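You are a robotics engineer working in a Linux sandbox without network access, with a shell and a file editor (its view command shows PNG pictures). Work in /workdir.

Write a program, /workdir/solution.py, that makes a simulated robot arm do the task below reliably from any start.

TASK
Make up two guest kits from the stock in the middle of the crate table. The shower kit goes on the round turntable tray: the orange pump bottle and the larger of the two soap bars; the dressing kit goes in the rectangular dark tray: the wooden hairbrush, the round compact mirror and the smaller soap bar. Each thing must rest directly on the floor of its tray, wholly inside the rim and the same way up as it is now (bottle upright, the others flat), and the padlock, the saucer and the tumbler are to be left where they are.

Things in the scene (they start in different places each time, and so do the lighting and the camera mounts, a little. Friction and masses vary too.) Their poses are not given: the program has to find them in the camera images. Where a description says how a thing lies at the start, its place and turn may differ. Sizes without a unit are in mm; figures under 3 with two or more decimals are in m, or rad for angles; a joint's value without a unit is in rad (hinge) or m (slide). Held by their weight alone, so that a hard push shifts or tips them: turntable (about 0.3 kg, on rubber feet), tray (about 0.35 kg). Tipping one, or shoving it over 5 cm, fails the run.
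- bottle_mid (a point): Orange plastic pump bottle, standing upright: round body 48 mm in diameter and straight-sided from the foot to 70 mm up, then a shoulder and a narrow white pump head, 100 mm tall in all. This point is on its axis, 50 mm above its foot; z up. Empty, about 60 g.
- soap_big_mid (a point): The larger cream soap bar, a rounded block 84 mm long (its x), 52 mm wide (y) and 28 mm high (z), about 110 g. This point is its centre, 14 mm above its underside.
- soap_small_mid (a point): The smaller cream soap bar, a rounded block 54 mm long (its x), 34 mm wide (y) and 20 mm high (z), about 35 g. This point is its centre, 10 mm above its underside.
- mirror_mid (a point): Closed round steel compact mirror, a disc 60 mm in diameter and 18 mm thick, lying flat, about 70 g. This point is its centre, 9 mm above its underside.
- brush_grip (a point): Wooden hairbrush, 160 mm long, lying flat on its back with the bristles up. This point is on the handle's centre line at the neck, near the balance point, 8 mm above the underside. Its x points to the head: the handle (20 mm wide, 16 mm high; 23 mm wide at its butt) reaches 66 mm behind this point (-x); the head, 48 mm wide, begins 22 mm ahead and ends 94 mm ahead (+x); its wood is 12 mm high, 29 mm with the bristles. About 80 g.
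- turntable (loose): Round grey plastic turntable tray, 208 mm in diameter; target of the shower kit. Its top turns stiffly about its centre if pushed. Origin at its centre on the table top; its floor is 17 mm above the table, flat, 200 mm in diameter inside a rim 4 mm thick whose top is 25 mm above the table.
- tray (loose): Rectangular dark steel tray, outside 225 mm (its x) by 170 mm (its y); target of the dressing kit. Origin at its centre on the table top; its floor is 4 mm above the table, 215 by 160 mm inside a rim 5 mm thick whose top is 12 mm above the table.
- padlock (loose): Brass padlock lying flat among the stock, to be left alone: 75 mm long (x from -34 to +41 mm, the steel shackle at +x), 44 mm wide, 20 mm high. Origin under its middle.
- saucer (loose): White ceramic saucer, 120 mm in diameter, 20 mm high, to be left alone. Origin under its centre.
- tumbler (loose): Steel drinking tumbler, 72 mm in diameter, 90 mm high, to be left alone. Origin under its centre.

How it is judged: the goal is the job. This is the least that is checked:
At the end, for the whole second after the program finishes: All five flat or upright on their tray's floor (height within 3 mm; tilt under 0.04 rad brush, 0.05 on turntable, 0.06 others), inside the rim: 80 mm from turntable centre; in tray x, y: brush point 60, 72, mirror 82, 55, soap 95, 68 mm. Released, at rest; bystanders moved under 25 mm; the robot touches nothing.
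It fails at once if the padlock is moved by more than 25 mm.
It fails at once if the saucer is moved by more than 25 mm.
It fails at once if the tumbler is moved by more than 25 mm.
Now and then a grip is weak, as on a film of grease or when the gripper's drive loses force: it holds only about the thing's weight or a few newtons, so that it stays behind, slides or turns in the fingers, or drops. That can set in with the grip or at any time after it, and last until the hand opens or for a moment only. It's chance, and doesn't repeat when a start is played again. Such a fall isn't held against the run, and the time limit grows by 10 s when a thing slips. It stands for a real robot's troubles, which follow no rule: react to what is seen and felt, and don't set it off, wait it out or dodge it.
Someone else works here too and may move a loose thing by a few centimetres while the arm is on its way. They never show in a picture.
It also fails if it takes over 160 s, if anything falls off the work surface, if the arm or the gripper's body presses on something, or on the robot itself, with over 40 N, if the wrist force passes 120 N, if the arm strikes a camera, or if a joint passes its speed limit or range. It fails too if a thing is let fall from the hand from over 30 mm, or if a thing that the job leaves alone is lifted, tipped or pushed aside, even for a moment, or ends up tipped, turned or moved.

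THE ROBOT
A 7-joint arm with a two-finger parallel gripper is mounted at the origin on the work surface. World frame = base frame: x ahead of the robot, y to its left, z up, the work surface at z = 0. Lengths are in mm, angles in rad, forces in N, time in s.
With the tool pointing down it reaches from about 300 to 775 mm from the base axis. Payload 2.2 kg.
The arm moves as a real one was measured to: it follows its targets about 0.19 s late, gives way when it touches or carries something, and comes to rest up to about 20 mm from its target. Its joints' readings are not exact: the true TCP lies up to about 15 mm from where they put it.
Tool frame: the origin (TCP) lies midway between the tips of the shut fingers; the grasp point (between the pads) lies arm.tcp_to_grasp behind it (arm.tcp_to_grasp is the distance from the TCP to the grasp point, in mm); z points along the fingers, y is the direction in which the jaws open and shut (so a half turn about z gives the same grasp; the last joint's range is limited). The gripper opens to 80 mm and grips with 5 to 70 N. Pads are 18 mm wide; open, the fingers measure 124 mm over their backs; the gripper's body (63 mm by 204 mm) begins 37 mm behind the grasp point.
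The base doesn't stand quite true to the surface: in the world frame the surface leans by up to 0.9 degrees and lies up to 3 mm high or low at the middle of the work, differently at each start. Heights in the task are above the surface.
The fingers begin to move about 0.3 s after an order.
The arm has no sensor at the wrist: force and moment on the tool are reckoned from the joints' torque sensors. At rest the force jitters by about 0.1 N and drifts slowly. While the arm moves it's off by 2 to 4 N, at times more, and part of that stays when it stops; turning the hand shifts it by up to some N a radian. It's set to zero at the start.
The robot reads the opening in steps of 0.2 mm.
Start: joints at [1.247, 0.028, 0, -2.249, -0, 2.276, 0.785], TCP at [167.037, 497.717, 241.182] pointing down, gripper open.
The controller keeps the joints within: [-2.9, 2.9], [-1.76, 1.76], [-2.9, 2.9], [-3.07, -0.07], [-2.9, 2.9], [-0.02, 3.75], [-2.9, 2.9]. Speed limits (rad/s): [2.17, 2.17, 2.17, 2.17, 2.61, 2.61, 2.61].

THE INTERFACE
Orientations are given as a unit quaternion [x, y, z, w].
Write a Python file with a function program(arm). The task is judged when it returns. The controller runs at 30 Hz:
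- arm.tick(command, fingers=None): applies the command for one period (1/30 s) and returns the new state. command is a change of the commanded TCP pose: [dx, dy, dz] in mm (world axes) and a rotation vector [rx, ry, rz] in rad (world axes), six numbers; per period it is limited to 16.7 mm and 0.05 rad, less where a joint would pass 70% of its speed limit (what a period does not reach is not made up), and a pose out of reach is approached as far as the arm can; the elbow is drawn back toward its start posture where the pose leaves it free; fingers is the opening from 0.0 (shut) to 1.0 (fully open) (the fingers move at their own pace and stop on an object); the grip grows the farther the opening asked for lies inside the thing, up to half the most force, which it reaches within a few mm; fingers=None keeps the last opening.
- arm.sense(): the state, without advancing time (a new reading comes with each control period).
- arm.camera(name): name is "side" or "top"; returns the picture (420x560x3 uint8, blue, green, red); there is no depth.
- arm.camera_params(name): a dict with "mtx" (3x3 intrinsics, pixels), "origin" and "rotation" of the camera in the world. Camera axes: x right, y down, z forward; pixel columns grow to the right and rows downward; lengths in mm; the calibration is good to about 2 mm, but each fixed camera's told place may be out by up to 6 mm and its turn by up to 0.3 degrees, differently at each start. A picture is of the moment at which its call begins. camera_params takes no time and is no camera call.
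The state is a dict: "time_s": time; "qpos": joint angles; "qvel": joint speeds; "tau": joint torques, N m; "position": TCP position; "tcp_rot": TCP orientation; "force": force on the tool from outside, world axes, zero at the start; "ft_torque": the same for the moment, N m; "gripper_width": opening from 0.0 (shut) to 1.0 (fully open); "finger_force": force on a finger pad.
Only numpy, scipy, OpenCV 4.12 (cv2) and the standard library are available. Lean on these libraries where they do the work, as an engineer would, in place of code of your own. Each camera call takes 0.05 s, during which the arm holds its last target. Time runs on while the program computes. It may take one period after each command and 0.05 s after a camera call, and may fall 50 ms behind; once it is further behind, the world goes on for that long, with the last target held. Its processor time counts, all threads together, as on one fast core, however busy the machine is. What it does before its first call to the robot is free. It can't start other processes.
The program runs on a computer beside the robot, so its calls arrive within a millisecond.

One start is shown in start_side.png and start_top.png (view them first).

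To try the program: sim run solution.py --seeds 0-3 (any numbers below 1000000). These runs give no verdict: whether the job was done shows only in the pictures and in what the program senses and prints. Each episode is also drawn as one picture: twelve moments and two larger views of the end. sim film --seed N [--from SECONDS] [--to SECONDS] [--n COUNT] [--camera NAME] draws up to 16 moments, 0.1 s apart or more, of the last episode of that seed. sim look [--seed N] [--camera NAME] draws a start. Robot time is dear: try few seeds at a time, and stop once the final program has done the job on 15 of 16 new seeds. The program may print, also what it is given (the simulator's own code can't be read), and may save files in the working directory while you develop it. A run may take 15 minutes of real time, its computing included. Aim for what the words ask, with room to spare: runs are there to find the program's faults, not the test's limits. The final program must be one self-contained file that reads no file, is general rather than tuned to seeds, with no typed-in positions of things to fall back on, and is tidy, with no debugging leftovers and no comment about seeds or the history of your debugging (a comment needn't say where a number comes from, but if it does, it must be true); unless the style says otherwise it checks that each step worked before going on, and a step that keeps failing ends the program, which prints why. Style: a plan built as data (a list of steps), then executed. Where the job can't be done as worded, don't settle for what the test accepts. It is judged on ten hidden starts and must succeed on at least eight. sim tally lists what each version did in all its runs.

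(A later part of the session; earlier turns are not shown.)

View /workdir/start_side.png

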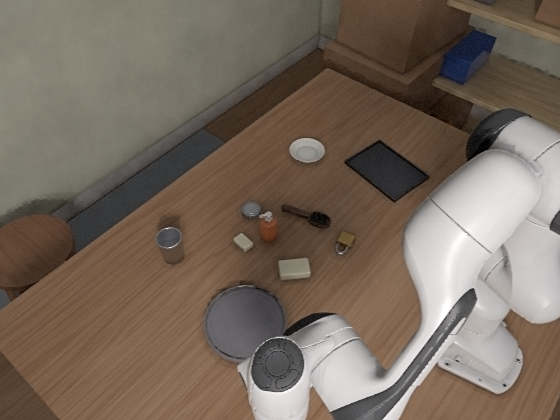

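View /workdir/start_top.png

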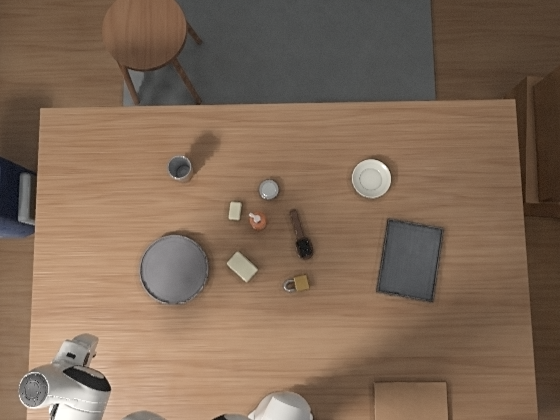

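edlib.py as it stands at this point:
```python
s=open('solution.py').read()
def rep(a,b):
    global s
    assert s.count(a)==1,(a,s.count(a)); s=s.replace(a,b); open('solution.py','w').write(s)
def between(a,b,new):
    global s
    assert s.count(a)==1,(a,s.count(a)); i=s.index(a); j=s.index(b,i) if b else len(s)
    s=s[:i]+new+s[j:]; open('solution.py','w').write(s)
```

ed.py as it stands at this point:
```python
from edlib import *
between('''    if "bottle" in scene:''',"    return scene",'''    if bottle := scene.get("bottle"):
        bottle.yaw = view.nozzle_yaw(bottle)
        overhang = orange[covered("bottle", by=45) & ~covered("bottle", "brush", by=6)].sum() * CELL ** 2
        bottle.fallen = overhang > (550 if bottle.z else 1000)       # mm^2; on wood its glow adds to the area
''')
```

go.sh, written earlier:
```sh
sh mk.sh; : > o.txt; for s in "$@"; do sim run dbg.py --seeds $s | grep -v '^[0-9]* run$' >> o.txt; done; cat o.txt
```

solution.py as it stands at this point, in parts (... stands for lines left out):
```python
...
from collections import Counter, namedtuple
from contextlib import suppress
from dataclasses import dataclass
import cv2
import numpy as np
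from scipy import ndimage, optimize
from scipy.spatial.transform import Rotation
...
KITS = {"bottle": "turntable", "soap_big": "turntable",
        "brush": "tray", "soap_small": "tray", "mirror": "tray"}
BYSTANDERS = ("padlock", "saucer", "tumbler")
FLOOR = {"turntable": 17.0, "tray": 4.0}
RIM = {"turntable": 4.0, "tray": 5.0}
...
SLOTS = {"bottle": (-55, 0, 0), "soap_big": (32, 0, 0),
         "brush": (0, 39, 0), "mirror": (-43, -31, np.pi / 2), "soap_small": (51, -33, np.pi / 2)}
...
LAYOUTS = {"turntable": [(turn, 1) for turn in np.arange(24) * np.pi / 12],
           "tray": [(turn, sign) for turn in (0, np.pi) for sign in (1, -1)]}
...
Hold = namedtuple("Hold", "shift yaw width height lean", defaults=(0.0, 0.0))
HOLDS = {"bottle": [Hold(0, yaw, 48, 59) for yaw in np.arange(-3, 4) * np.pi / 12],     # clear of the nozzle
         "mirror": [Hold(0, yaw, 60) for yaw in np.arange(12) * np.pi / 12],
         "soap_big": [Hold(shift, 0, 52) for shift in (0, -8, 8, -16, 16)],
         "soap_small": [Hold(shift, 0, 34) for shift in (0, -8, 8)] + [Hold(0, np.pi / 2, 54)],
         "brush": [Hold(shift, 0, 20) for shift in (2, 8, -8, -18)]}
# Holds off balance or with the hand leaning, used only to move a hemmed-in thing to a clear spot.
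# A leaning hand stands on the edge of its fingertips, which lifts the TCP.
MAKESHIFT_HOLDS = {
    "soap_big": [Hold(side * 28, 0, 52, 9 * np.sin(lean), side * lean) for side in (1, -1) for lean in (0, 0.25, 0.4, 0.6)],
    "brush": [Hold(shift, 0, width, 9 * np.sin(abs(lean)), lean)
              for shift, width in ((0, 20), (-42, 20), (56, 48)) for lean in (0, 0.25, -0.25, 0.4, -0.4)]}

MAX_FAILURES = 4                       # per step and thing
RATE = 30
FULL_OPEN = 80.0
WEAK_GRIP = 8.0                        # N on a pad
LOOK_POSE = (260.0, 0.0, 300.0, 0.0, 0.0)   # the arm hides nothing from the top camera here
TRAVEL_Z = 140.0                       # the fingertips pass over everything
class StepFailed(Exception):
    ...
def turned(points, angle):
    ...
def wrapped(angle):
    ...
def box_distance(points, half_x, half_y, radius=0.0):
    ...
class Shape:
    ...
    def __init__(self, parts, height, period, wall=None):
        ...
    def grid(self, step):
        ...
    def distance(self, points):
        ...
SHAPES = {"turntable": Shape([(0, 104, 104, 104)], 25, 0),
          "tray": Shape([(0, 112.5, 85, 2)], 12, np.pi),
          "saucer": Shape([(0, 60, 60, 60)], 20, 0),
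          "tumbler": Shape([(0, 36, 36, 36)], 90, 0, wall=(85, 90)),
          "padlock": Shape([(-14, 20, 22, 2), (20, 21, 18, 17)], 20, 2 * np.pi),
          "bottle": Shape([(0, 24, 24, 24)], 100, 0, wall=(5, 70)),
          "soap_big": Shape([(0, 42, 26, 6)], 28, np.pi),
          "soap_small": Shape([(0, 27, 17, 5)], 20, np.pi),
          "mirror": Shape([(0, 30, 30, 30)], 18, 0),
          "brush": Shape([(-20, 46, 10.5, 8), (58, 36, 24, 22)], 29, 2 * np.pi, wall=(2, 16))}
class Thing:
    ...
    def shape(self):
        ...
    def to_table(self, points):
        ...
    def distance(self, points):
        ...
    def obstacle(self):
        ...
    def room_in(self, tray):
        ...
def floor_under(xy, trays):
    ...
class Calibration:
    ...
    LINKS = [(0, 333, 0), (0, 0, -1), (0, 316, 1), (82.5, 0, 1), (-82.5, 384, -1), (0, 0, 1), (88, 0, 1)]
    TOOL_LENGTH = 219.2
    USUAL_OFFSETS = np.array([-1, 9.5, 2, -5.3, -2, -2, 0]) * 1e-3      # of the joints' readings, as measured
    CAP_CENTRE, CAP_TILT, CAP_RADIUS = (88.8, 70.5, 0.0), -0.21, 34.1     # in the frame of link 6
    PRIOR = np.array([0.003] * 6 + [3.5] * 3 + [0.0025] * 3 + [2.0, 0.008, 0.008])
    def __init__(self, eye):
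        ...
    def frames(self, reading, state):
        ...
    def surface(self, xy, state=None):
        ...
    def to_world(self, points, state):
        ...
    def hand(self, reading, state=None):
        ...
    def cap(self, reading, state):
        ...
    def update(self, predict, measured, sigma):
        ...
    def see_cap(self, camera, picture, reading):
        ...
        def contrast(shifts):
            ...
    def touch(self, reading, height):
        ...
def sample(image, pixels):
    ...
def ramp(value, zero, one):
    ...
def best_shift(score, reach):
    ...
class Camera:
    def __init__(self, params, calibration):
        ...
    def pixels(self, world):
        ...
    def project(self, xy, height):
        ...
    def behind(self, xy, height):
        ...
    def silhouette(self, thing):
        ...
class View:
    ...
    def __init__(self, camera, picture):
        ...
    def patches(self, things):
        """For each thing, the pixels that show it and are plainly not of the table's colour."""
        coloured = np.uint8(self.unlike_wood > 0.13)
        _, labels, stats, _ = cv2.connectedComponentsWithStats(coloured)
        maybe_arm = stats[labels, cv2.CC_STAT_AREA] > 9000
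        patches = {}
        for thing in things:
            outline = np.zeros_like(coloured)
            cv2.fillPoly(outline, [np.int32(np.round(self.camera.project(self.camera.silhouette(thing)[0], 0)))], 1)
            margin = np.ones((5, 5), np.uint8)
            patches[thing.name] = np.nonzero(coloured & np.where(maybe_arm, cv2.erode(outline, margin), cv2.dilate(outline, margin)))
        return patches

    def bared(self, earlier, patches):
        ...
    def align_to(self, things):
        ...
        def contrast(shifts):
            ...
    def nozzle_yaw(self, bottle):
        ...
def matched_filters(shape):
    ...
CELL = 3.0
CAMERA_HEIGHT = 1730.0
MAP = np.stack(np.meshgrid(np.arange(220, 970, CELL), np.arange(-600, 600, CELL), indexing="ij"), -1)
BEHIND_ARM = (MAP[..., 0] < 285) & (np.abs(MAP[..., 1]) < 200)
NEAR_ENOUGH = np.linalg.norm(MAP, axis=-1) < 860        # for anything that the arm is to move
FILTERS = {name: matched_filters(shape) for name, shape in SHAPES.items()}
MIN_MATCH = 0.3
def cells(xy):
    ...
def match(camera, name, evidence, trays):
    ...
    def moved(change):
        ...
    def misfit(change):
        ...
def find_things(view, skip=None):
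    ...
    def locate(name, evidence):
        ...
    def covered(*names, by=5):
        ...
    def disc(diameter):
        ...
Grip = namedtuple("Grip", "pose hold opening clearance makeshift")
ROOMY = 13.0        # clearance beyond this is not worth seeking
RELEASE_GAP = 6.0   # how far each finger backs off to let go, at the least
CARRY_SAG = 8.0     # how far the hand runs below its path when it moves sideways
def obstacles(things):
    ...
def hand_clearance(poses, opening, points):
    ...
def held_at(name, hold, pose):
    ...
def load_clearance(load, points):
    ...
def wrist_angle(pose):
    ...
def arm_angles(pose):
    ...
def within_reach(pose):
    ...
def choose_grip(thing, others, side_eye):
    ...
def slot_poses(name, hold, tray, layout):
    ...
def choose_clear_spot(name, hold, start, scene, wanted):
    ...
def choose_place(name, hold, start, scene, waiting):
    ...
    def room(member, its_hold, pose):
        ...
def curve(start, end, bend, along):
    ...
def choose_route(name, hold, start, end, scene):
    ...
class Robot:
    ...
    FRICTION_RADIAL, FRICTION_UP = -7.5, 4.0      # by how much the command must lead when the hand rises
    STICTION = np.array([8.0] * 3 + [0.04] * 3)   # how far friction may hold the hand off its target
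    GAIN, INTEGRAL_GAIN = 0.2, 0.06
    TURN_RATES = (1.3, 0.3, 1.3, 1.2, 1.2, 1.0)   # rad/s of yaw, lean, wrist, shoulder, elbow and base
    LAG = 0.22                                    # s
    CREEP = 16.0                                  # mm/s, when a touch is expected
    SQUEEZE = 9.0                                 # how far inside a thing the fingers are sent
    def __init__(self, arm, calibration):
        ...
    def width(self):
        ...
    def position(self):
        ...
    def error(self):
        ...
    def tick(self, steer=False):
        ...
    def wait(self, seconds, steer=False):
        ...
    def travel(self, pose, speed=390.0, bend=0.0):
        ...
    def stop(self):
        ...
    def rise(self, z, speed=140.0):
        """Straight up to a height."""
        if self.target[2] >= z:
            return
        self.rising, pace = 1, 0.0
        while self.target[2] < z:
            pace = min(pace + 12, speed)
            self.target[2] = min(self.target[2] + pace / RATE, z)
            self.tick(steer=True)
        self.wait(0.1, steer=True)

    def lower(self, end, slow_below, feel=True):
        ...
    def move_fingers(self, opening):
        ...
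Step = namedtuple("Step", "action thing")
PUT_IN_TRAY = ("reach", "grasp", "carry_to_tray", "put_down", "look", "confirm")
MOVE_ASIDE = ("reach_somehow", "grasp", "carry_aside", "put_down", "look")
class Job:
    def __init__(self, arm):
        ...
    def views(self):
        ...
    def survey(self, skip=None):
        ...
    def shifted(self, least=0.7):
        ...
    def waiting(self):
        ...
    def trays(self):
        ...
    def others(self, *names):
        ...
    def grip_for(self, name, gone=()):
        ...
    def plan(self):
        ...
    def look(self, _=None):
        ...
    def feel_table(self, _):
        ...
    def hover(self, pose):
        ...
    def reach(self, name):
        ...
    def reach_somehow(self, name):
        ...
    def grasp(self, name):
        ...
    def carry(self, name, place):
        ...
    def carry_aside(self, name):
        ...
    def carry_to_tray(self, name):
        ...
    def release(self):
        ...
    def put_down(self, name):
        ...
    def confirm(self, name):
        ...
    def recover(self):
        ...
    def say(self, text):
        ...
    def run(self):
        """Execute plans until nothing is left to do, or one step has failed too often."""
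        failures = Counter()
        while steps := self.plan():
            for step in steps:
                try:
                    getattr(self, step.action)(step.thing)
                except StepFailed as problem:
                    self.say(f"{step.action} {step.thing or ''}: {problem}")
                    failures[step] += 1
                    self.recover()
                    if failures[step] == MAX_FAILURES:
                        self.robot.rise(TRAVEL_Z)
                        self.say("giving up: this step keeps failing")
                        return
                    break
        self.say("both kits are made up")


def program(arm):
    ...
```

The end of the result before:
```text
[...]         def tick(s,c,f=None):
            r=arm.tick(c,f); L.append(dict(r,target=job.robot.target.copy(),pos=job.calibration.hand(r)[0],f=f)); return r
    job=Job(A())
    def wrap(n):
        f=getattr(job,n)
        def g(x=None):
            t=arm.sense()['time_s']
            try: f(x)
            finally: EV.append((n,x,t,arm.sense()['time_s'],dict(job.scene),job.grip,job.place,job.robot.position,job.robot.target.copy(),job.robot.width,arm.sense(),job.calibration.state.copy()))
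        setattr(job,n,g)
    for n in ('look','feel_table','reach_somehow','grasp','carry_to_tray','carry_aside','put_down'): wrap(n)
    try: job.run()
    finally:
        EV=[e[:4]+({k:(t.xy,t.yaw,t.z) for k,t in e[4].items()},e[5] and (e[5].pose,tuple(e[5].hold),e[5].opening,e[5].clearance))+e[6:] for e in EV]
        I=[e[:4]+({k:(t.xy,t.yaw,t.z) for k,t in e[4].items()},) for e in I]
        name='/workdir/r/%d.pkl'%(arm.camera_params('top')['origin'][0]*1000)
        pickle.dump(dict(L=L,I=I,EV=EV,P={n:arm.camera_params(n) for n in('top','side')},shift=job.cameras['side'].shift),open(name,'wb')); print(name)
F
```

```bash
cd /workdir && grep -n "def lower" solution.py; sed -n '/def lower/,/^# -.*the steps/p' solution.py; cat tr.py an.py; ls -t r | head -3
```

```text
758:    def lower(self, end, slow_below, feel=True):
    def lower(self, end, slow_below, feel=True):
        """Straight down, at a creep below a height, until the hand meets something or reaches the end.

        With feel, the bare fingers' own sensors count too. Tells whether it met something.
        """
        self.rising, forces, pace = -1, [], 0.0
        while self.position[2] > end + self.CREEP * self.LAG:
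            pace = min(pace + 10, np.clip(self.CREEP + 2 * (self.target[2] - slow_below), self.CREEP, 110))
            self.target[2] -= pace / RATE
            self.tick(steer=True)
            forces.append(self.reading["force"][2])
            push = min(forces[-2:]) - np.median(forces[-30:-8] or forces[:1])
            if (push > (4 if pace < 35 and len(forces) > 18 else 8) or self.target[2] < self.position[2] - 40
                    or feel and self.reading["finger_force"] > 0.7):
                self.rising = 0.2                                 # ease off until the hand no longer presses
                self.target[2] = self.position[2] + 5
                self.wait(0.1)
                return True
        self.wait(0.2, steer=True)
        return False

    def move_fingers(self, opening):
        """Send the fingers to an opening, and wait until they are there or stop on something."""
        self.held_width, self.opening = None, opening
        widths = []
        while len(widths) < 2 * RATE and abs(self.width - opening) > 1:
            self.tick()
            widths.append(self.width)
            if len(widths) > 16 and np.ptp(widths[-4:]) < 0.3:
                break


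# ---------------------------------------------------------------- the steps
import sys,numpy as np,an
D=an.load(sys.argv[1]); st=int(sys.argv[2])
for a,b in zip(sys.argv[3::2],sys.argv[4::2]):
    for s in [s for s in D['L'] if float(a)<=s['time_s']<=float(b)][::st]:
        u=s['target'][:2]/np.linalg.norm(s['target'][:2]); e=s['pos']-s['target'][:3]
        print('%.2f tz %6.1f z %6.1f rad %5.1f tan %5.1f F %s w %.1f ff %.1f'%(s['time_s'],s['target'][2],s['pos'][2],e[:2]@u,e[1]*u[0]-e[0]*u[1],s['force'],s['gripper_width']*80,s['finger_force']))
    print()
import pickle,sys,numpy as np,cv2,solution as S,tv
np.set_printoptions(precision=1,suppress=True,linewidth=200)
def load(k): return pickle.load(open('r/%s.pkl'%k,'rb'))
def scene(d): return {k:S.Thing(k,*v) for k,v in d.items()}
def report(k,pics=True):
    D=load(k); print('==',k,'side shift',D['shift']); exp=None
    for n,x,t0,t1,sc,g,place,pos,tg,w,rd,st in D['EV']:
        m=''
        if n=='reach_somehow' and g: m='err %s clr %.0f open %.0f'%(pos-g[0][:3],g[3],g[2])
        if n=='grasp': m='err %s w %.1f F %.1f'%(pos-g[0][:3],w,rd['finger_force'])
        if n=='put_down': m='err %s'%(pos-place[:3]); exp=(x,S.held_at(x,S.Hold(*g[1]),np.r_[pos,place[3:]]),place[3])
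        if n=='look' and exp and exp[0] in sc:
            m='landed (hand x,y) %s world %s yaw %.1f'%(S.turned(sc[exp[0]][0]-exp[1].xy,-exp[2]),sc[exp[0]][0]-exp[1].xy,57*S.wrapped(2*(sc[exp[0]][1]-exp[1].yaw))/2); exp=None
        print('%5.1f %4.1f %-14s %-10s %s'%(t0,t1-t0,n,x,m))
    print(st/S.Calibration.PRIOR)
    if pics:
        T=[]
        for n,x,t0,t1,sc,*_,st in D['EV']:
            if n!='look': continue
            im=[i for i in D['I'] if i[0]=='top' and i[1]['time_s']<=t1][-1]
            c=S.Calibration(D['P']['top']['origin']); c.state=st
            T.append(tv.draw(im[2],S.Camera(D['P']['top'],c),scene(sc),2)[230:700,170:970])
        T+=[T[0]*0]*(-len(T)%3); cv2.imwrite('m.png',np.vstack([np.hstack(T[i:i+3]) for i in range(0,len(T),3)]))
if __name__=='__main__':
    for k in sys.argv[1:]: report(k)
327679.pkl
394019.pkl
351842.pkl
```

```bash
cd /workdir && python3 an.py 394019 2>&1 | tail -40; grep -n "finger_force" mkinj.py
```

```text
== 394019 side shift [-0.3  0.5]
  0.0  3.2 look           None       
  3.4  7.4 feel_table     None       
 10.8  5.8 reach_somehow  bottle     err [-1.2 -0.3  0.5] clr 39 open 80
 16.5  0.8 grasp          bottle     err [-1.3  0.  -0.4] w 46.7 F 35.0
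 17.3  5.4 carry_to_tray  bottle     
 22.7  2.8 put_down       bottle     err [-1.2 -0.  -5. ]
 25.5  4.6 look           bottle     landed (hand x,y) [-3.6  1.2] world [ 1.7 -3.4] yaw 9.9
 30.1  5.4 reach_somehow  soap_big   err [ 0.3 -0.1  0.1] clr 29 open 80
 35.5  0.7 grasp          soap_big   err [0.6 0.7 0. ] w 51.6 F 35.0
 36.2  3.3 carry_to_tray  soap_big   
 39.5  2.1 put_down       soap_big   err [ 1.7 -0.9  3.9]
 41.6  3.6 look           soap_big   landed (hand x,y) [ 0.1 -1.6] world [-1.  -1.2] yaw -1.9
 45.2  4.4 reach_somehow  soap_small err [ 0.9 -0.5 -0.1] clr 21 open 80
 49.7  0.7 grasp          soap_small err [ 1.  -0.7 -0.1] w 53.4 F 35.0
 50.4  5.7 carry_to_tray  soap_small 
 56.1  2.5 put_down       soap_small err [-0.3 -0.6  1.8]
 58.7  4.0 look           soap_small landed (hand x,y) [1.8 2.5] world [-2.7  1.4] yaw -1.8
 62.7  6.1 reach_somehow  mirror     err [ 0.9 -0.   0.2] clr 38 open 80
 68.8  0.7 grasp          mirror     err [0.7 0.1 0.3] w 59.0 F 35.0
 69.5  2.9 carry_to_tray  mirror     
 72.5  2.5 put_down       mirror     err [0.9 1.  0.6]
 74.9  4.0 look           mirror     landed (hand x,y) [-1.4  1.1] world [-0.9 -1.5] yaw 36.5
 78.9  5.6 reach_somehow  brush      err [ 1.2 -1.5 -0.3] clr 8 open 54
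 84.5  0.8 grasp          brush      err [ 1.7 -1.4  2.1] w 20.2 F 34.9
 85.3  3.2 carry_aside    brush      
 88.5  2.7 put_down       brush      err [ 0.9 -1.7  1.9]
 91.2  3.9 look           brush      landed (hand x,y) [-2.2  0.5] world [-2.2  0.2] yaw -1.2
 95.1  5.8 reach_somehow  brush      err [ 0.9 -0.   0.1] clr 32 open 54
100.8  0.8 grasp          brush      err [1.4 0.  0.7] w 19.6 F 35.0
101.6  4.8 carry_to_tray  brush      
106.5  2.6 put_down       brush      err [0.6 1.6 1.2]
109.1  4.0 look           brush      landed (hand x,y) [-1.7 -2.6] world [-1.4 -2.8] yaw -1.4
[ 0.9  0.1  0.2  0.1 -0.1 -0.2  0.  -0.4  1.2  0.2  0.4  0.9  0.1 -0.6  0.5]
4:                del FAKE[job.held]; r=dict(r,finger_force=3.)
```

```bash
cd /workdir && python3 tr.py 394019 2 57.2 59.4 73.5 75.6 107.6 109.8 67.8 70.2
```

```text
57.21 tz   12.0 z   11.0 rad  -0.8 tan  -0.2 F [-0.9 -0.2 -0.1] w 53.4 ff 35.0
57.27 tz   11.0 z    9.7 rad  -1.0 tan  -0.2 F [-1.9 -0.   0. ] w 53.4 ff 35.0
57.34 tz    9.9 z    8.6 rad  -1.1 tan  -0.1 F [-1.8 -0.   0.3] w 53.4 ff 35.0
57.41 tz    8.8 z    7.7 rad  -1.3 tan  -0.0 F [-2.3 -0.2  0.9] w 53.4 ff 35.0
57.48 tz    7.8 z    6.7 rad  -1.4 tan   0.0 F [-1.8  0.3  1.2] w 53.4 ff 35.0
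57.54 tz    6.7 z    6.0 rad  -1.4 tan   0.0 F [-3.4 -0.2  5. ] w 53.4 ff 35.0
57.61 tz    5.6 z    6.0 rad  -1.1 tan   0.0 F [-3.2 -0.2  2.5] w 53.4 ff 35.0
57.67 tz    4.6 z    6.0 rad  -0.9 tan   0.0 F [-3.5  0.   2.7] w 53.4 ff 35.0
57.74 tz    3.5 z    5.9 rad  -0.8 tan   0.0 F [-3.6  0.2  3.3] w 53.4 ff 35.0
57.81 tz    2.4 z    5.9 rad  -0.8 tan   0.0 F [-3.6  0.   3.8] w 53.4 ff 35.0
57.88 tz    1.4 z    5.9 rad  -0.7 tan  -0.0 F [-3.5 -0.2  4.5] w 53.4 ff 35.0
57.94 tz    0.3 z    5.9 rad  -0.7 tan  -0.0 F [-3.5  0.1  4.9] w 53.4 ff 35.0
58.01 tz   10.9 z    5.8 rad  -0.6 tan  -0.0 F [-3.6 -0.2  5.1] w 53.4 ff 35.0
58.08 tz   10.9 z    5.9 rad  -0.5 tan   0.0 F [-3.5 -0.2  5.1] w 53.4 ff 35.0
58.14 tz   10.9 z    6.0 rad  -0.4 tan   0.1 F [-2.5  0.4  1.1] w 53.4 ff 35.0
58.21 tz   10.9 z    6.0 rad  -0.5 tan   0.1 F [-2.5  0.3  1.3] w 53.4 ff 35.0
58.27 tz   10.9 z    6.0 rad  -0.5 tan   0.1 F [-2.3  0.6  1.1] w 53.4 ff 35.0
58.34 tz   10.9 z    6.0 rad  -0.5 tan   0.1 F [-2.3  0.6  1. ] w 53.4 ff 35.0
58.41 tz   10.9 z    5.9 rad  -0.5 tan   0.1 F [-2.2  1.2  0.5] w 54.6 ff 0.0
58.48 tz   10.9 z    5.8 rad  -0.7 tan   0.1 F [-1.6  1.4  0.7] w 59.6 ff 0.3
58.54 tz   10.9 z    5.8 rad  -0.7 tan  -0.1 F [-1.6  0.9  0.6] w 65.8 ff 0.1
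58.61 tz   10.9 z    5.8 rad  -0.7 tan  -0.2 F [-1.5  0.9  0.5] w 71.6 ff 0.3
58.67 tz   10.9 z    5.8 rad  -0.6 tan  -0.3 F [-1.1  1.3  0.7] w 73.2 ff 0.3
58.74 tz   12.1 z    5.8 rad  -0.6 tan  -0.4 F [-1.3  1.2  0.5] w 73.6 ff 0.4
58.81 tz   14.9 z    5.8 rad  -1.1 tan  -0.3 F [-2.   2.6 -0.8] w 73.8 ff 0.0
58.88 tz   19.3 z    6.2 rad  -2.8 tan  -0.1 F [-1.4  1.1 -1. ] w 73.8 ff 0.0
58.94 tz   25.3 z    7.4 rad  -4.0 tan   0.2 F [ 0.   0.5 -1.7] w 73.8 ff 0.0
59.01 tz   32.9 z   10.1 rad  -4.1 tan   0.4 F [-1.7 -0.2 -2.7] w 73.8 ff 0.0
59.08 tz   41.9 z   14.3 rad  -3.2 tan   0.5 F [-1.3 -0.8 -1.8] w 73.8 ff 0.0
59.14 tz   51.3 z   20.1 rad  -1.3 tan   0.5 F [-2.  -0.4 -2.1] w 73.8 ff 0.0
59.21 tz   60.6 z   27.3 rad   0.6 tan   0.4 F [-1.6 -0.5 -1.2] w 73.8 ff 0.0
59.27 tz   69.9 z   35.6 rad   1.8 tan   0.1 F [-2.1 -0.7 -1.9] w 73.8 ff 0.0
59.34 tz   79.3 z   45.1 rad   2.5 tan  -0.2 F [-1.  -0.4 -2.5] w 73.8 ff 0.0

73.52 tz   12.0 z   11.7 rad   0.5 tan  -0.6 F [-1.9 -0.5 -0.7] w 59.0 ff 35.0
73.58 tz   11.0 z   10.2 rad   0.5 tan  -0.2 F [-2.6 -0.1 -1. ] w 59.0 ff 35.0
73.65 tz    9.9 z    8.9 rad   0.6 tan  -0.0 F [-3.2 -0.7 -0.8] w 59.0 ff 35.0
73.72 tz    8.8 z    7.8 rad   0.6 tan   0.1 F [-2.  -0.6 -0.6] w 59.0 ff 35.0
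73.78 tz    7.8 z    6.8 rad   0.6 tan   0.0 F [-1.5 -1.1  0.4] w 59.0 ff 35.0
73.85 tz    6.7 z    5.9 rad   0.6 tan  -0.1 F [-0.6 -0.8  0.2] w 59.0 ff 35.0
73.92 tz    5.6 z    5.0 rad   0.5 tan  -0.2 F [-1.2 -1.5  1.9] w 59.0 ff 35.0
73.98 tz    4.6 z    4.8 rad   0.9 tan  -0.2 F [-0.7 -1.7  1.9] w 59.0 ff 35.0
74.05 tz    3.5 z    4.8 rad   1.2 tan  -0.2 F [-0.6 -1.8  1.5] w 59.0 ff 35.0
74.12 tz    2.4 z    4.8 rad   1.4 tan  -0.2 F [-0.6 -2.1  1.9] w 59.0 ff 35.0
74.18 tz    1.4 z    4.8 rad   1.5 tan  -0.1 F [-1.2 -1.9  3.2] w 59.0 ff 35.0
74.25 tz    0.3 z    4.8 rad   1.6 tan  -0.1 F [-0.9 -2.3  4.3] w 59.0 ff 35.0
74.32 tz    9.8 z    4.8 rad   1.7 tan  -0.1 F [-0.8 -2.6  5. ] w 59.0 ff 35.0
74.38 tz    9.8 z    4.8 rad   1.8 tan  -0.1 F [-1.  -2.2  5. ] w 59.0 ff 35.0
74.45 tz    9.8 z    4.9 rad   1.9 tan  -0.1 F [-0.5 -1.7  0.9] w 59.0 ff 35.0
74.52 tz    9.8 z    4.9 rad   1.9 tan  -0.1 F [-0.7 -1.6  1.1] w 59.0 ff 35.0
74.58 tz    9.8 z    4.9 rad   1.8 tan  -0.1 F [-0.4 -1.8  1.2] w 59.0 ff 35.0
74.65 tz    9.8 z    4.9 rad   1.8 tan  -0.1 F [-0.7 -1.5  1.1] w 59.0 ff 35.0
74.72 tz    9.8 z    4.9 rad   1.8 tan  -0.1 F [-0.5 -0.9  0.6] w 60.2 ff 0.0
74.78 tz    9.8 z    4.8 rad   1.6 tan  -0.0 F [-0.7 -1.1  0.1] w 65.2 ff 0.0
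74.85 tz    9.8 z    4.7 rad   1.5 tan   0.1 F [-0.7 -1.4  0.1] w 71.2 ff 0.0
74.92 tz    9.8 z    4.6 rad   1.3 tan   0.1 F [-0.5 -1.4  0.2] w 73.8 ff 0.0
74.98 tz   11.0 z    4.6 rad   1.3 tan   0.2 F [-0.7 -1.7  0.1] w 74.4 ff 0.0
75.05 tz   13.8 z    4.5 rad   0.7 tan   0.2 F [ 0.4 -0.6 -0.5] w 74.5 ff 0.0
75.12 tz   18.2 z    4.9 rad  -1.0 tan   0.2 F [-0.3 -0.3 -1.1] w 74.5 ff 0.0
75.18 tz   24.2 z    6.3 rad  -2.2 tan   0.2 F [-0.7 -0.6 -0.8] w 74.5 ff 0.0
75.25 tz   31.8 z    9.0 rad  -2.4 tan   0.2 F [-1.   0.8 -1.9] w 74.5 ff 0.0
75.32 tz   40.8 z   13.2 rad  -1.6 tan   0.2 F [-2.   0.5 -1.6] w 74.5 ff 0.0
75.38 tz   50.2 z   18.9 rad   0.1 tan   0.3 F [-1.2 -0.3 -2.1] w 74.5 ff 0.0
75.45 tz   59.5 z   25.9 rad   1.7 tan   0.5 F [-1.2 -0.2 -2.8] w 74.5 ff 0.0
75.52 tz   68.8 z   34.1 rad   2.6 tan   0.7 F [-1.8 -0.3 -1.9] w 74.5 ff 0.0
75.58 tz   78.2 z   43.5 rad   3.1 tan   1.0 F [-2.  -0.3 -1.3] w 74.5 ff 0.0

107.60 tz   11.0 z   12.0 rad   0.2 tan   0.3 F [ 2.9 -3.4 -0.1] w 19.6 ff 35.0
107.67 tz    9.9 z   10.7 rad   0.3 tan   0.3 F [ 3.3 -4.8  0.6] w 19.6 ff 35.0
107.73 tz    8.8 z    9.6 rad   0.4 tan   0.3 F [ 3.2 -3.6  0.9] w 19.6 ff 35.0
107.80 tz    7.8 z    8.6 rad   0.4 tan   0.3 F [ 3.4 -3.4  1.1] w 19.6 ff 35.0
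107.87 tz    6.7 z    7.7 rad   0.5 tan   0.3 F [ 2.9 -2.5  1. ] w 19.6 ff 35.0
107.93 tz    5.6 z    6.8 rad   0.4 tan   0.3 F [ 2.4 -1.6  1.3] w 19.6 ff 35.0
108.00 tz    4.6 z    5.8 rad   0.4 tan   0.4 F [ 2.1 -1.9  1.4] w 19.6 ff 35.0
108.07 tz    3.5 z    4.9 rad   0.4 tan   0.4 F [-0.1 -4.2  9.8] w 19.6 ff 35.0
108.13 tz    2.4 z    4.9 rad   0.8 tan   0.4 F [ 1.9 -2.8  5.1] w 19.6 ff 35.0
108.20 tz    1.4 z    4.9 rad   1.0 tan   0.4 F [ 2.2 -2.2  3.9] w 19.6 ff 35.0
108.27 tz    0.3 z    4.9 rad   1.1 tan   0.4 F [ 1.6 -1.9  4. ] w 19.6 ff 35.0
108.33 tz   -0.8 z    4.9 rad   1.2 tan   0.4 F [ 1.3 -2.7  4.6] w 19.6 ff 35.0
108.40 tz   -1.8 z    4.9 rad   1.3 tan   0.4 F [ 1.1 -3.1  5.4] w 19.6 ff 35.0
108.47 tz    9.9 z    4.8 rad   1.4 tan   0.4 F [ 1.2 -3.7  5.9] w 19.6 ff 35.0
108.53 tz    9.9 z    5.0 rad   1.5 tan   0.4 F [ 1.8 -2.7  1.6] w 19.6 ff 35.0
108.60 tz    9.9 z    5.1 rad   1.6 tan   0.5 F [ 1.9 -2.9  0.6] w 19.6 ff 35.0
108.67 tz    9.9 z    5.1 rad   1.6 tan   0.5 F [ 1.9 -2.9  0.5] w 19.6 ff 35.0
108.73 tz    9.9 z    5.1 rad   1.6 tan   0.5 F [ 1.8 -2.7  0.5] w 19.6 ff 35.0
108.80 tz    9.9 z    5.1 rad   1.5 tan   0.5 F [ 2.  -2.7  0.2] w 19.6 ff 35.0
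108.87 tz    9.9 z    5.1 rad   1.5 tan   0.5 F [ 1.9 -2.7  0.4] w 23.0 ff 0.0
108.93 tz    9.9 z    5.1 rad   1.6 tan   0.5 F [ 1.7 -2.8  0.3] w 28.8 ff 0.0
109.00 tz    9.9 z    5.2 rad   1.6 tan   0.6 F [ 1.7 -2.1 -0.2] w 35.1 ff 0.0
109.07 tz    9.9 z    5.2 rad   1.6 tan   0.7 F [ 1.7 -2.  -0.3] w 37.6 ff 0.0
109.13 tz   11.1 z    5.2 rad   1.6 tan   0.7 F [ 1.6 -1.8 -0.4] w 38.1 ff 0.0
109.20 tz   13.9 z    5.4 rad   1.2 tan   0.7 F [ 2.8 -1.1  0. ] w 38.3 ff 0.0
109.27 tz   18.3 z    6.1 rad  -0.3 tan   0.7 F [ 3.2 -0.1 -0.7] w 38.3 ff 0.0
109.33 tz   24.3 z    7.9 rad  -1.4 tan   0.7 F [ 1.6 -0.4 -0.8] w 38.3 ff 0.0
109.40 tz   31.9 z   11.0 rad  -1.6 tan   0.6 F [ 1.3 -1.1 -1.8] w 38.3 ff 0.0
109.47 tz   40.9 z   15.5 rad  -0.8 tan   0.6 F [ 1.8 -1.  -1.6] w 38.3 ff 0.0
109.53 tz   50.3 z   21.4 rad   0.7 tan   0.5 F [ 1.2 -1.5 -2.5] w 38.3 ff 0.0
109.60 tz   59.6 z   28.7 rad   2.3 tan   0.3 F [ 2.5 -1.  -2.4] w 38.3 ff 0.0
109.67 tz   68.9 z   37.0 rad   3.1 tan   0.1 F [ 2.5 -1.3 -0.5] w 38.3 ff 0.0
109.73 tz   78.3 z   46.4 rad   3.5 tan  -0.2 F [ 1.2 -1.1 -1.4] w 38.3 ff 0.0
109.80 tz   87.6 z   56.5 rad   3.6 tan  -0.6 F [ 2.3 -1.2 -1.8] w 38.3 ff 0.0

67.82 tz   30.6 z   45.6 rad  -1.0 tan  -0.8 F [-3.7 -1.3  1.5] w 80.0 ff 0.0
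67.88 tz   26.1 z   39.1 rad  -1.8 tan  -0.9 F [-3.2 -1.6 -0.4] w 80.0 ff 0.0
67.95 tz   22.3 z   33.1 rad  -2.3 tan  -0.9 F [-3.5 -0.7  1.1] w 80.0 ff 0.0
68.02 tz   18.9 z   27.9 rad  -2.2 tan  -0.8 F [-3.7 -1.2  0.7] w 80.0 ff 0.0
68.08 tz   15.9 z   23.4 rad  -1.8 tan  -0.8 F [-2.3 -1.2  0.6] w 80.0 ff 0.0
68.15 tz   13.4 z   19.5 rad  -1.3 tan  -0.8 F [-2.6 -1.7  0.5] w 80.0 ff 0.0
68.22 tz   11.1 z   16.1 rad  -0.7 tan  -0.7 F [-2.2 -0.7 -0.2] w 80.0 ff 0.0
68.28 tz    9.2 z   13.2 rad  -0.2 tan  -0.6 F [-2.9 -0.8  1.1] w 80.0 ff 0.0
68.35 tz    7.5 z   10.7 rad   0.2 tan  -0.6 F [-2.8 -0.1  1. ] w 80.0 ff 0.0
68.42 tz    6.0 z    8.5 rad   0.5 tan  -0.5 F [-3.3 -0.3  0.7] w 80.0 ff 0.0
68.48 tz    4.7 z    6.6 rad   0.7 tan  -0.5 F [-3.9  0.1  1.7] w 80.0 ff 0.0
68.55 tz    3.6 z    4.9 rad   0.8 tan  -0.4 F [-3.6  0.1  1.6] w 80.0 ff 0.0
68.62 tz    2.5 z    3.4 rad   0.8 tan  -0.4 F [-3.3  0.3  0.6] w 80.0 ff 0.0
68.68 tz    1.4 z    2.2 rad   0.8 tan  -0.3 F [-2.7 -0.8  1.1] w 80.0 ff 0.0
68.75 tz    0.4 z    1.1 rad   0.8 tan  -0.3 F [-7.6 -3.  10.9] w 80.0 ff 5.7
68.82 tz    6.1 z    1.1 rad   0.9 tan  -0.3 F [-7.2 -2.7  7.3] w 80.0 ff 3.1
68.88 tz    6.1 z    0.3 rad   0.8 tan  -0.3 F [-3.  -1.3  1. ] w 80.0 ff 0.1
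68.95 tz    6.1 z    0.4 rad   0.8 tan  -0.3 F [-3.3 -1.4  0.7] w 80.0 ff 0.0
69.02 tz    6.1 z    0.4 rad   0.8 tan  -0.3 F [-3.6 -1.5  0.8] w 80.0 ff 0.0
69.08 tz    6.1 z    0.3 rad   0.8 tan  -0.3 F [-3.6 -1.6  1. ] w 80.0 ff 0.0
69.15 tz    6.1 z    0.3 rad   0.8 tan  -0.3 F [-3.3 -1.3  0.9] w 80.0 ff 0.0
69.22 tz    6.1 z    0.3 rad   0.8 tan  -0.2 F [-3.3 -1.3  1. ] w 76.6 ff 0.0
69.28 tz    6.1 z    0.3 rad   0.8 tan  -0.2 F [-3.3 -1.5  0.9] w 70.8 ff 0.0
69.35 tz    6.1 z    0.3 rad   0.8 tan  -0.2 F [-3.4 -1.3  1. ] w 64.5 ff 0.0
69.42 tz    6.1 z    0.3 rad   0.7 tan  -0.1 F [-3.7 -1.5  1.6] w 59.0 ff 35.0
69.48 tz    6.1 z    0.3 rad   0.7 tan  -0.1 F [-3.5 -1.3  1.2] w 59.0 ff 35.0
69.55 tz    6.5 z    0.3 rad   0.7 tan  -0.1 F [-3.7 -1.1  1.6] w 59.0 ff 35.0
69.62 tz    8.5 z    0.3 rad   0.7 tan  -0.1 F [-2.8 -1.2  0.5] w 59.0 ff 35.0
69.68 tz   12.1 z    0.4 rad  -0.4 tan  -0.2 F [-1.7 -1.6 -1.3] w 59.0 ff 35.0
69.75 tz   17.3 z    1.0 rad  -2.1 tan  -0.2 F [-1.6 -1.2 -1.9] w 59.0 ff 35.0
69.82 tz   23.3 z    2.5 rad  -3.0 tan  -0.2 F [-1.5 -0.3 -2.3] w 59.0 ff 35.0
69.88 tz   29.3 z    5.5 rad  -2.8 tan  -0.1 F [-2.  -0.8 -2.5] w 59.0 ff 35.0
69.95 tz   35.3 z    9.9 rad  -1.6 tan  -0.1 F [-2.1  0.2 -3.6] w 59.0 ff 35.0
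70.02 tz   41.3 z   15.3 rad   0.2 tan   0.0 F [-4.2 -0.9 -3. ] w 59.0 ff 35.0
70.08 tz   47.3 z   21.2 rad   1.4 tan   0.2 F [-1.7 -0.5 -3.3] w 59.0 ff 35.0
70.15 tz   53.3 z   27.4 rad   1.9 tan   0.5 F [-1.9  0.4 -1.6] w 59.0 ff 35.0
```

```bash
cd /workdir && cp solution.py solution_prev.py && cat > ed.py <<'E'
from edlib import *
rep('''        self.rising, pace = 1, 0.0
        while self.target[2] < z:
            pace = min(pace + 12, speed)
''','''        self.rising, pace = max(self.rising, 0), 0.0
        while self.target[2] < z:
            self.rising = min(self.rising + 0.07, 1)              # by degrees, so that the fingertips do not drag
            pace = min(pace + 12, speed)
''')
rep("self.target[2] = self.position[2] + 5\n","self.target[2] = self.position[2] + 6\n")
rep('''            patches[thing.name] = np.nonzero(coloured & np.where(maybe_arm, cv2.erode(outline, margin), cv2.dilate(outline, margin)))
''','''            region = np.where(maybe_arm, cv2.erode(outline, margin), cv2.dilate(outline, margin))
            patches[thing.name] = np.nonzero(coloured & region)
''')
rep('''    "soap_big": [Hold(side * 28, 0, 52, 9 * np.sin(lean), side * lean) for side in (1, -1) for lean in (0, 0.25, 0.4, 0.6)],
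''','''    "soap_big": [Hold(side * 28, 0, 52, 9 * np.sin(lean), side * lean)
                 for side in (1, -1) for lean in (0, 0.25, 0.4, 0.6)],
''')
rep('''self.say(f"{step.action} {step.thing or ''}: {problem}")''','''self.say(f"{' '.join(filter(None, step))}: {problem}")''')
E
python3 ed.py; awk 'length>120{print FILENAME": "FNR": "length}' solution.py; python3 -m pyflakes solution.py 2>&1 | head; sh go.sh 900; python3 an.py $(ls -t r | head -1 | cut -d. -f1)
```

```text
solution.py: 458: 121
solution.py: 642: 121
seed 900: ran (93.87 s, 3.63 s of it while the program computed)
  peaks (forces smoothed over 0.04 s; joint_speed as a share of its limit): {'wrist_N': 9.92, 'joint_speed': 0.67}
  printed:
     28.8 s  bottle is in the turntable, 23 mm inside the rim
     43.3 s  soap_big is in the turntable, 21 mm inside the rim
     58.8 s  brush is in the tray, 20 mm inside the rim
     76.8 s  soap_small is in the tray, 22 mm inside the rim
     92.5 s  mirror is in the tray, 18 mm inside the rim
     92.5 s  both kits are made up
    /workdir/r/353791.pkl
seed 900 drawn, picture: /workdir/pics/film_22_900.png
== 353791 side shift [0. 3.]
  0.0  3.2 look           None       
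  3.4  7.5 feel_table     None       
 10.8  5.6 reach_somehow  bottle     err [0.2 0.1 0.7] clr 59 open 80
 16.4  0.8 grasp          bottle     err [0.8 0.2 0.2] w 46.9 F 35.0
 17.2  4.5 carry_to_tray  bottle     
 21.8  2.9 put_down       bottle     err [ 0.4  0.5 -1. ]
 24.7  4.1 look           bottle     landed (hand x,y) [-2.5  3.3] world [-0.6 -4.1] yaw -5.0
 28.8  4.4 reach_somehow  soap_big   err [0.9 0.2 0.3] clr 32 open 80
 33.2  0.7 grasp          soap_big   err [2.2 0.6 2.8] w 51.6 F 34.8
 34.0  2.9 carry_to_tray  soap_big   
 36.9  2.1 put_down       soap_big   err [-2.  -2.   0.7]
 38.9  4.3 look           soap_big   landed (hand x,y) [-0.7  2.6] world [-1.9 -1.9] yaw 1.1
 43.3  4.5 reach_somehow  brush      err [ 0.7  0.  -0.8] clr 26 open 54
 47.8  0.8 grasp          brush      err [ 0.6  0.1 -0.5] w 19.8 F 34.5
 48.6  3.8 carry_to_tray  brush      
 52.4  2.5 put_down       brush      err [ 1.1 -1.3  0.6]
 54.9  3.9 look           brush      landed (hand x,y) [-1.1  2.4] world [-0.8  2.5] yaw -0.3
 58.8  4.9 reach_somehow  soap_small err [ 1.  -0.1 -0.1] clr 26 open 68
 63.7  0.8 grasp          soap_small err [ 0.7 -0.2  0.1] w 33.6 F 34.7
 64.5  4.9 carry_to_tray  soap_small 
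 69.4  2.6 put_down       soap_small err [ 0.8 -1.2  1. ]
 72.0  4.7 look           soap_small landed (hand x,y) [3.1 3.7] world [-3.3  3.5] yaw -1.7
 76.8  5.0 reach_somehow  mirror     err [ 1.  -0.3  0.5] clr 34 open 80
 81.8  0.7 grasp          mirror     err [ 1.  -0.3  0.6] w 59.0 F 35.0
 82.4  2.9 carry_to_tray  mirror     
 85.4  2.6 put_down       mirror     err [ 1.4 -1.2  1.2]
 88.0  4.5 look           mirror     landed (hand x,y) [0.6 3.3] world [-3.2  1. ] yaw 22.0
[-0.1 -0.5  0.3  0.2 -0.2  0.4 -0.2  0.2 -0.6 -1.1 -0.6 -0.2 -0.3  1.3  0.9]
```

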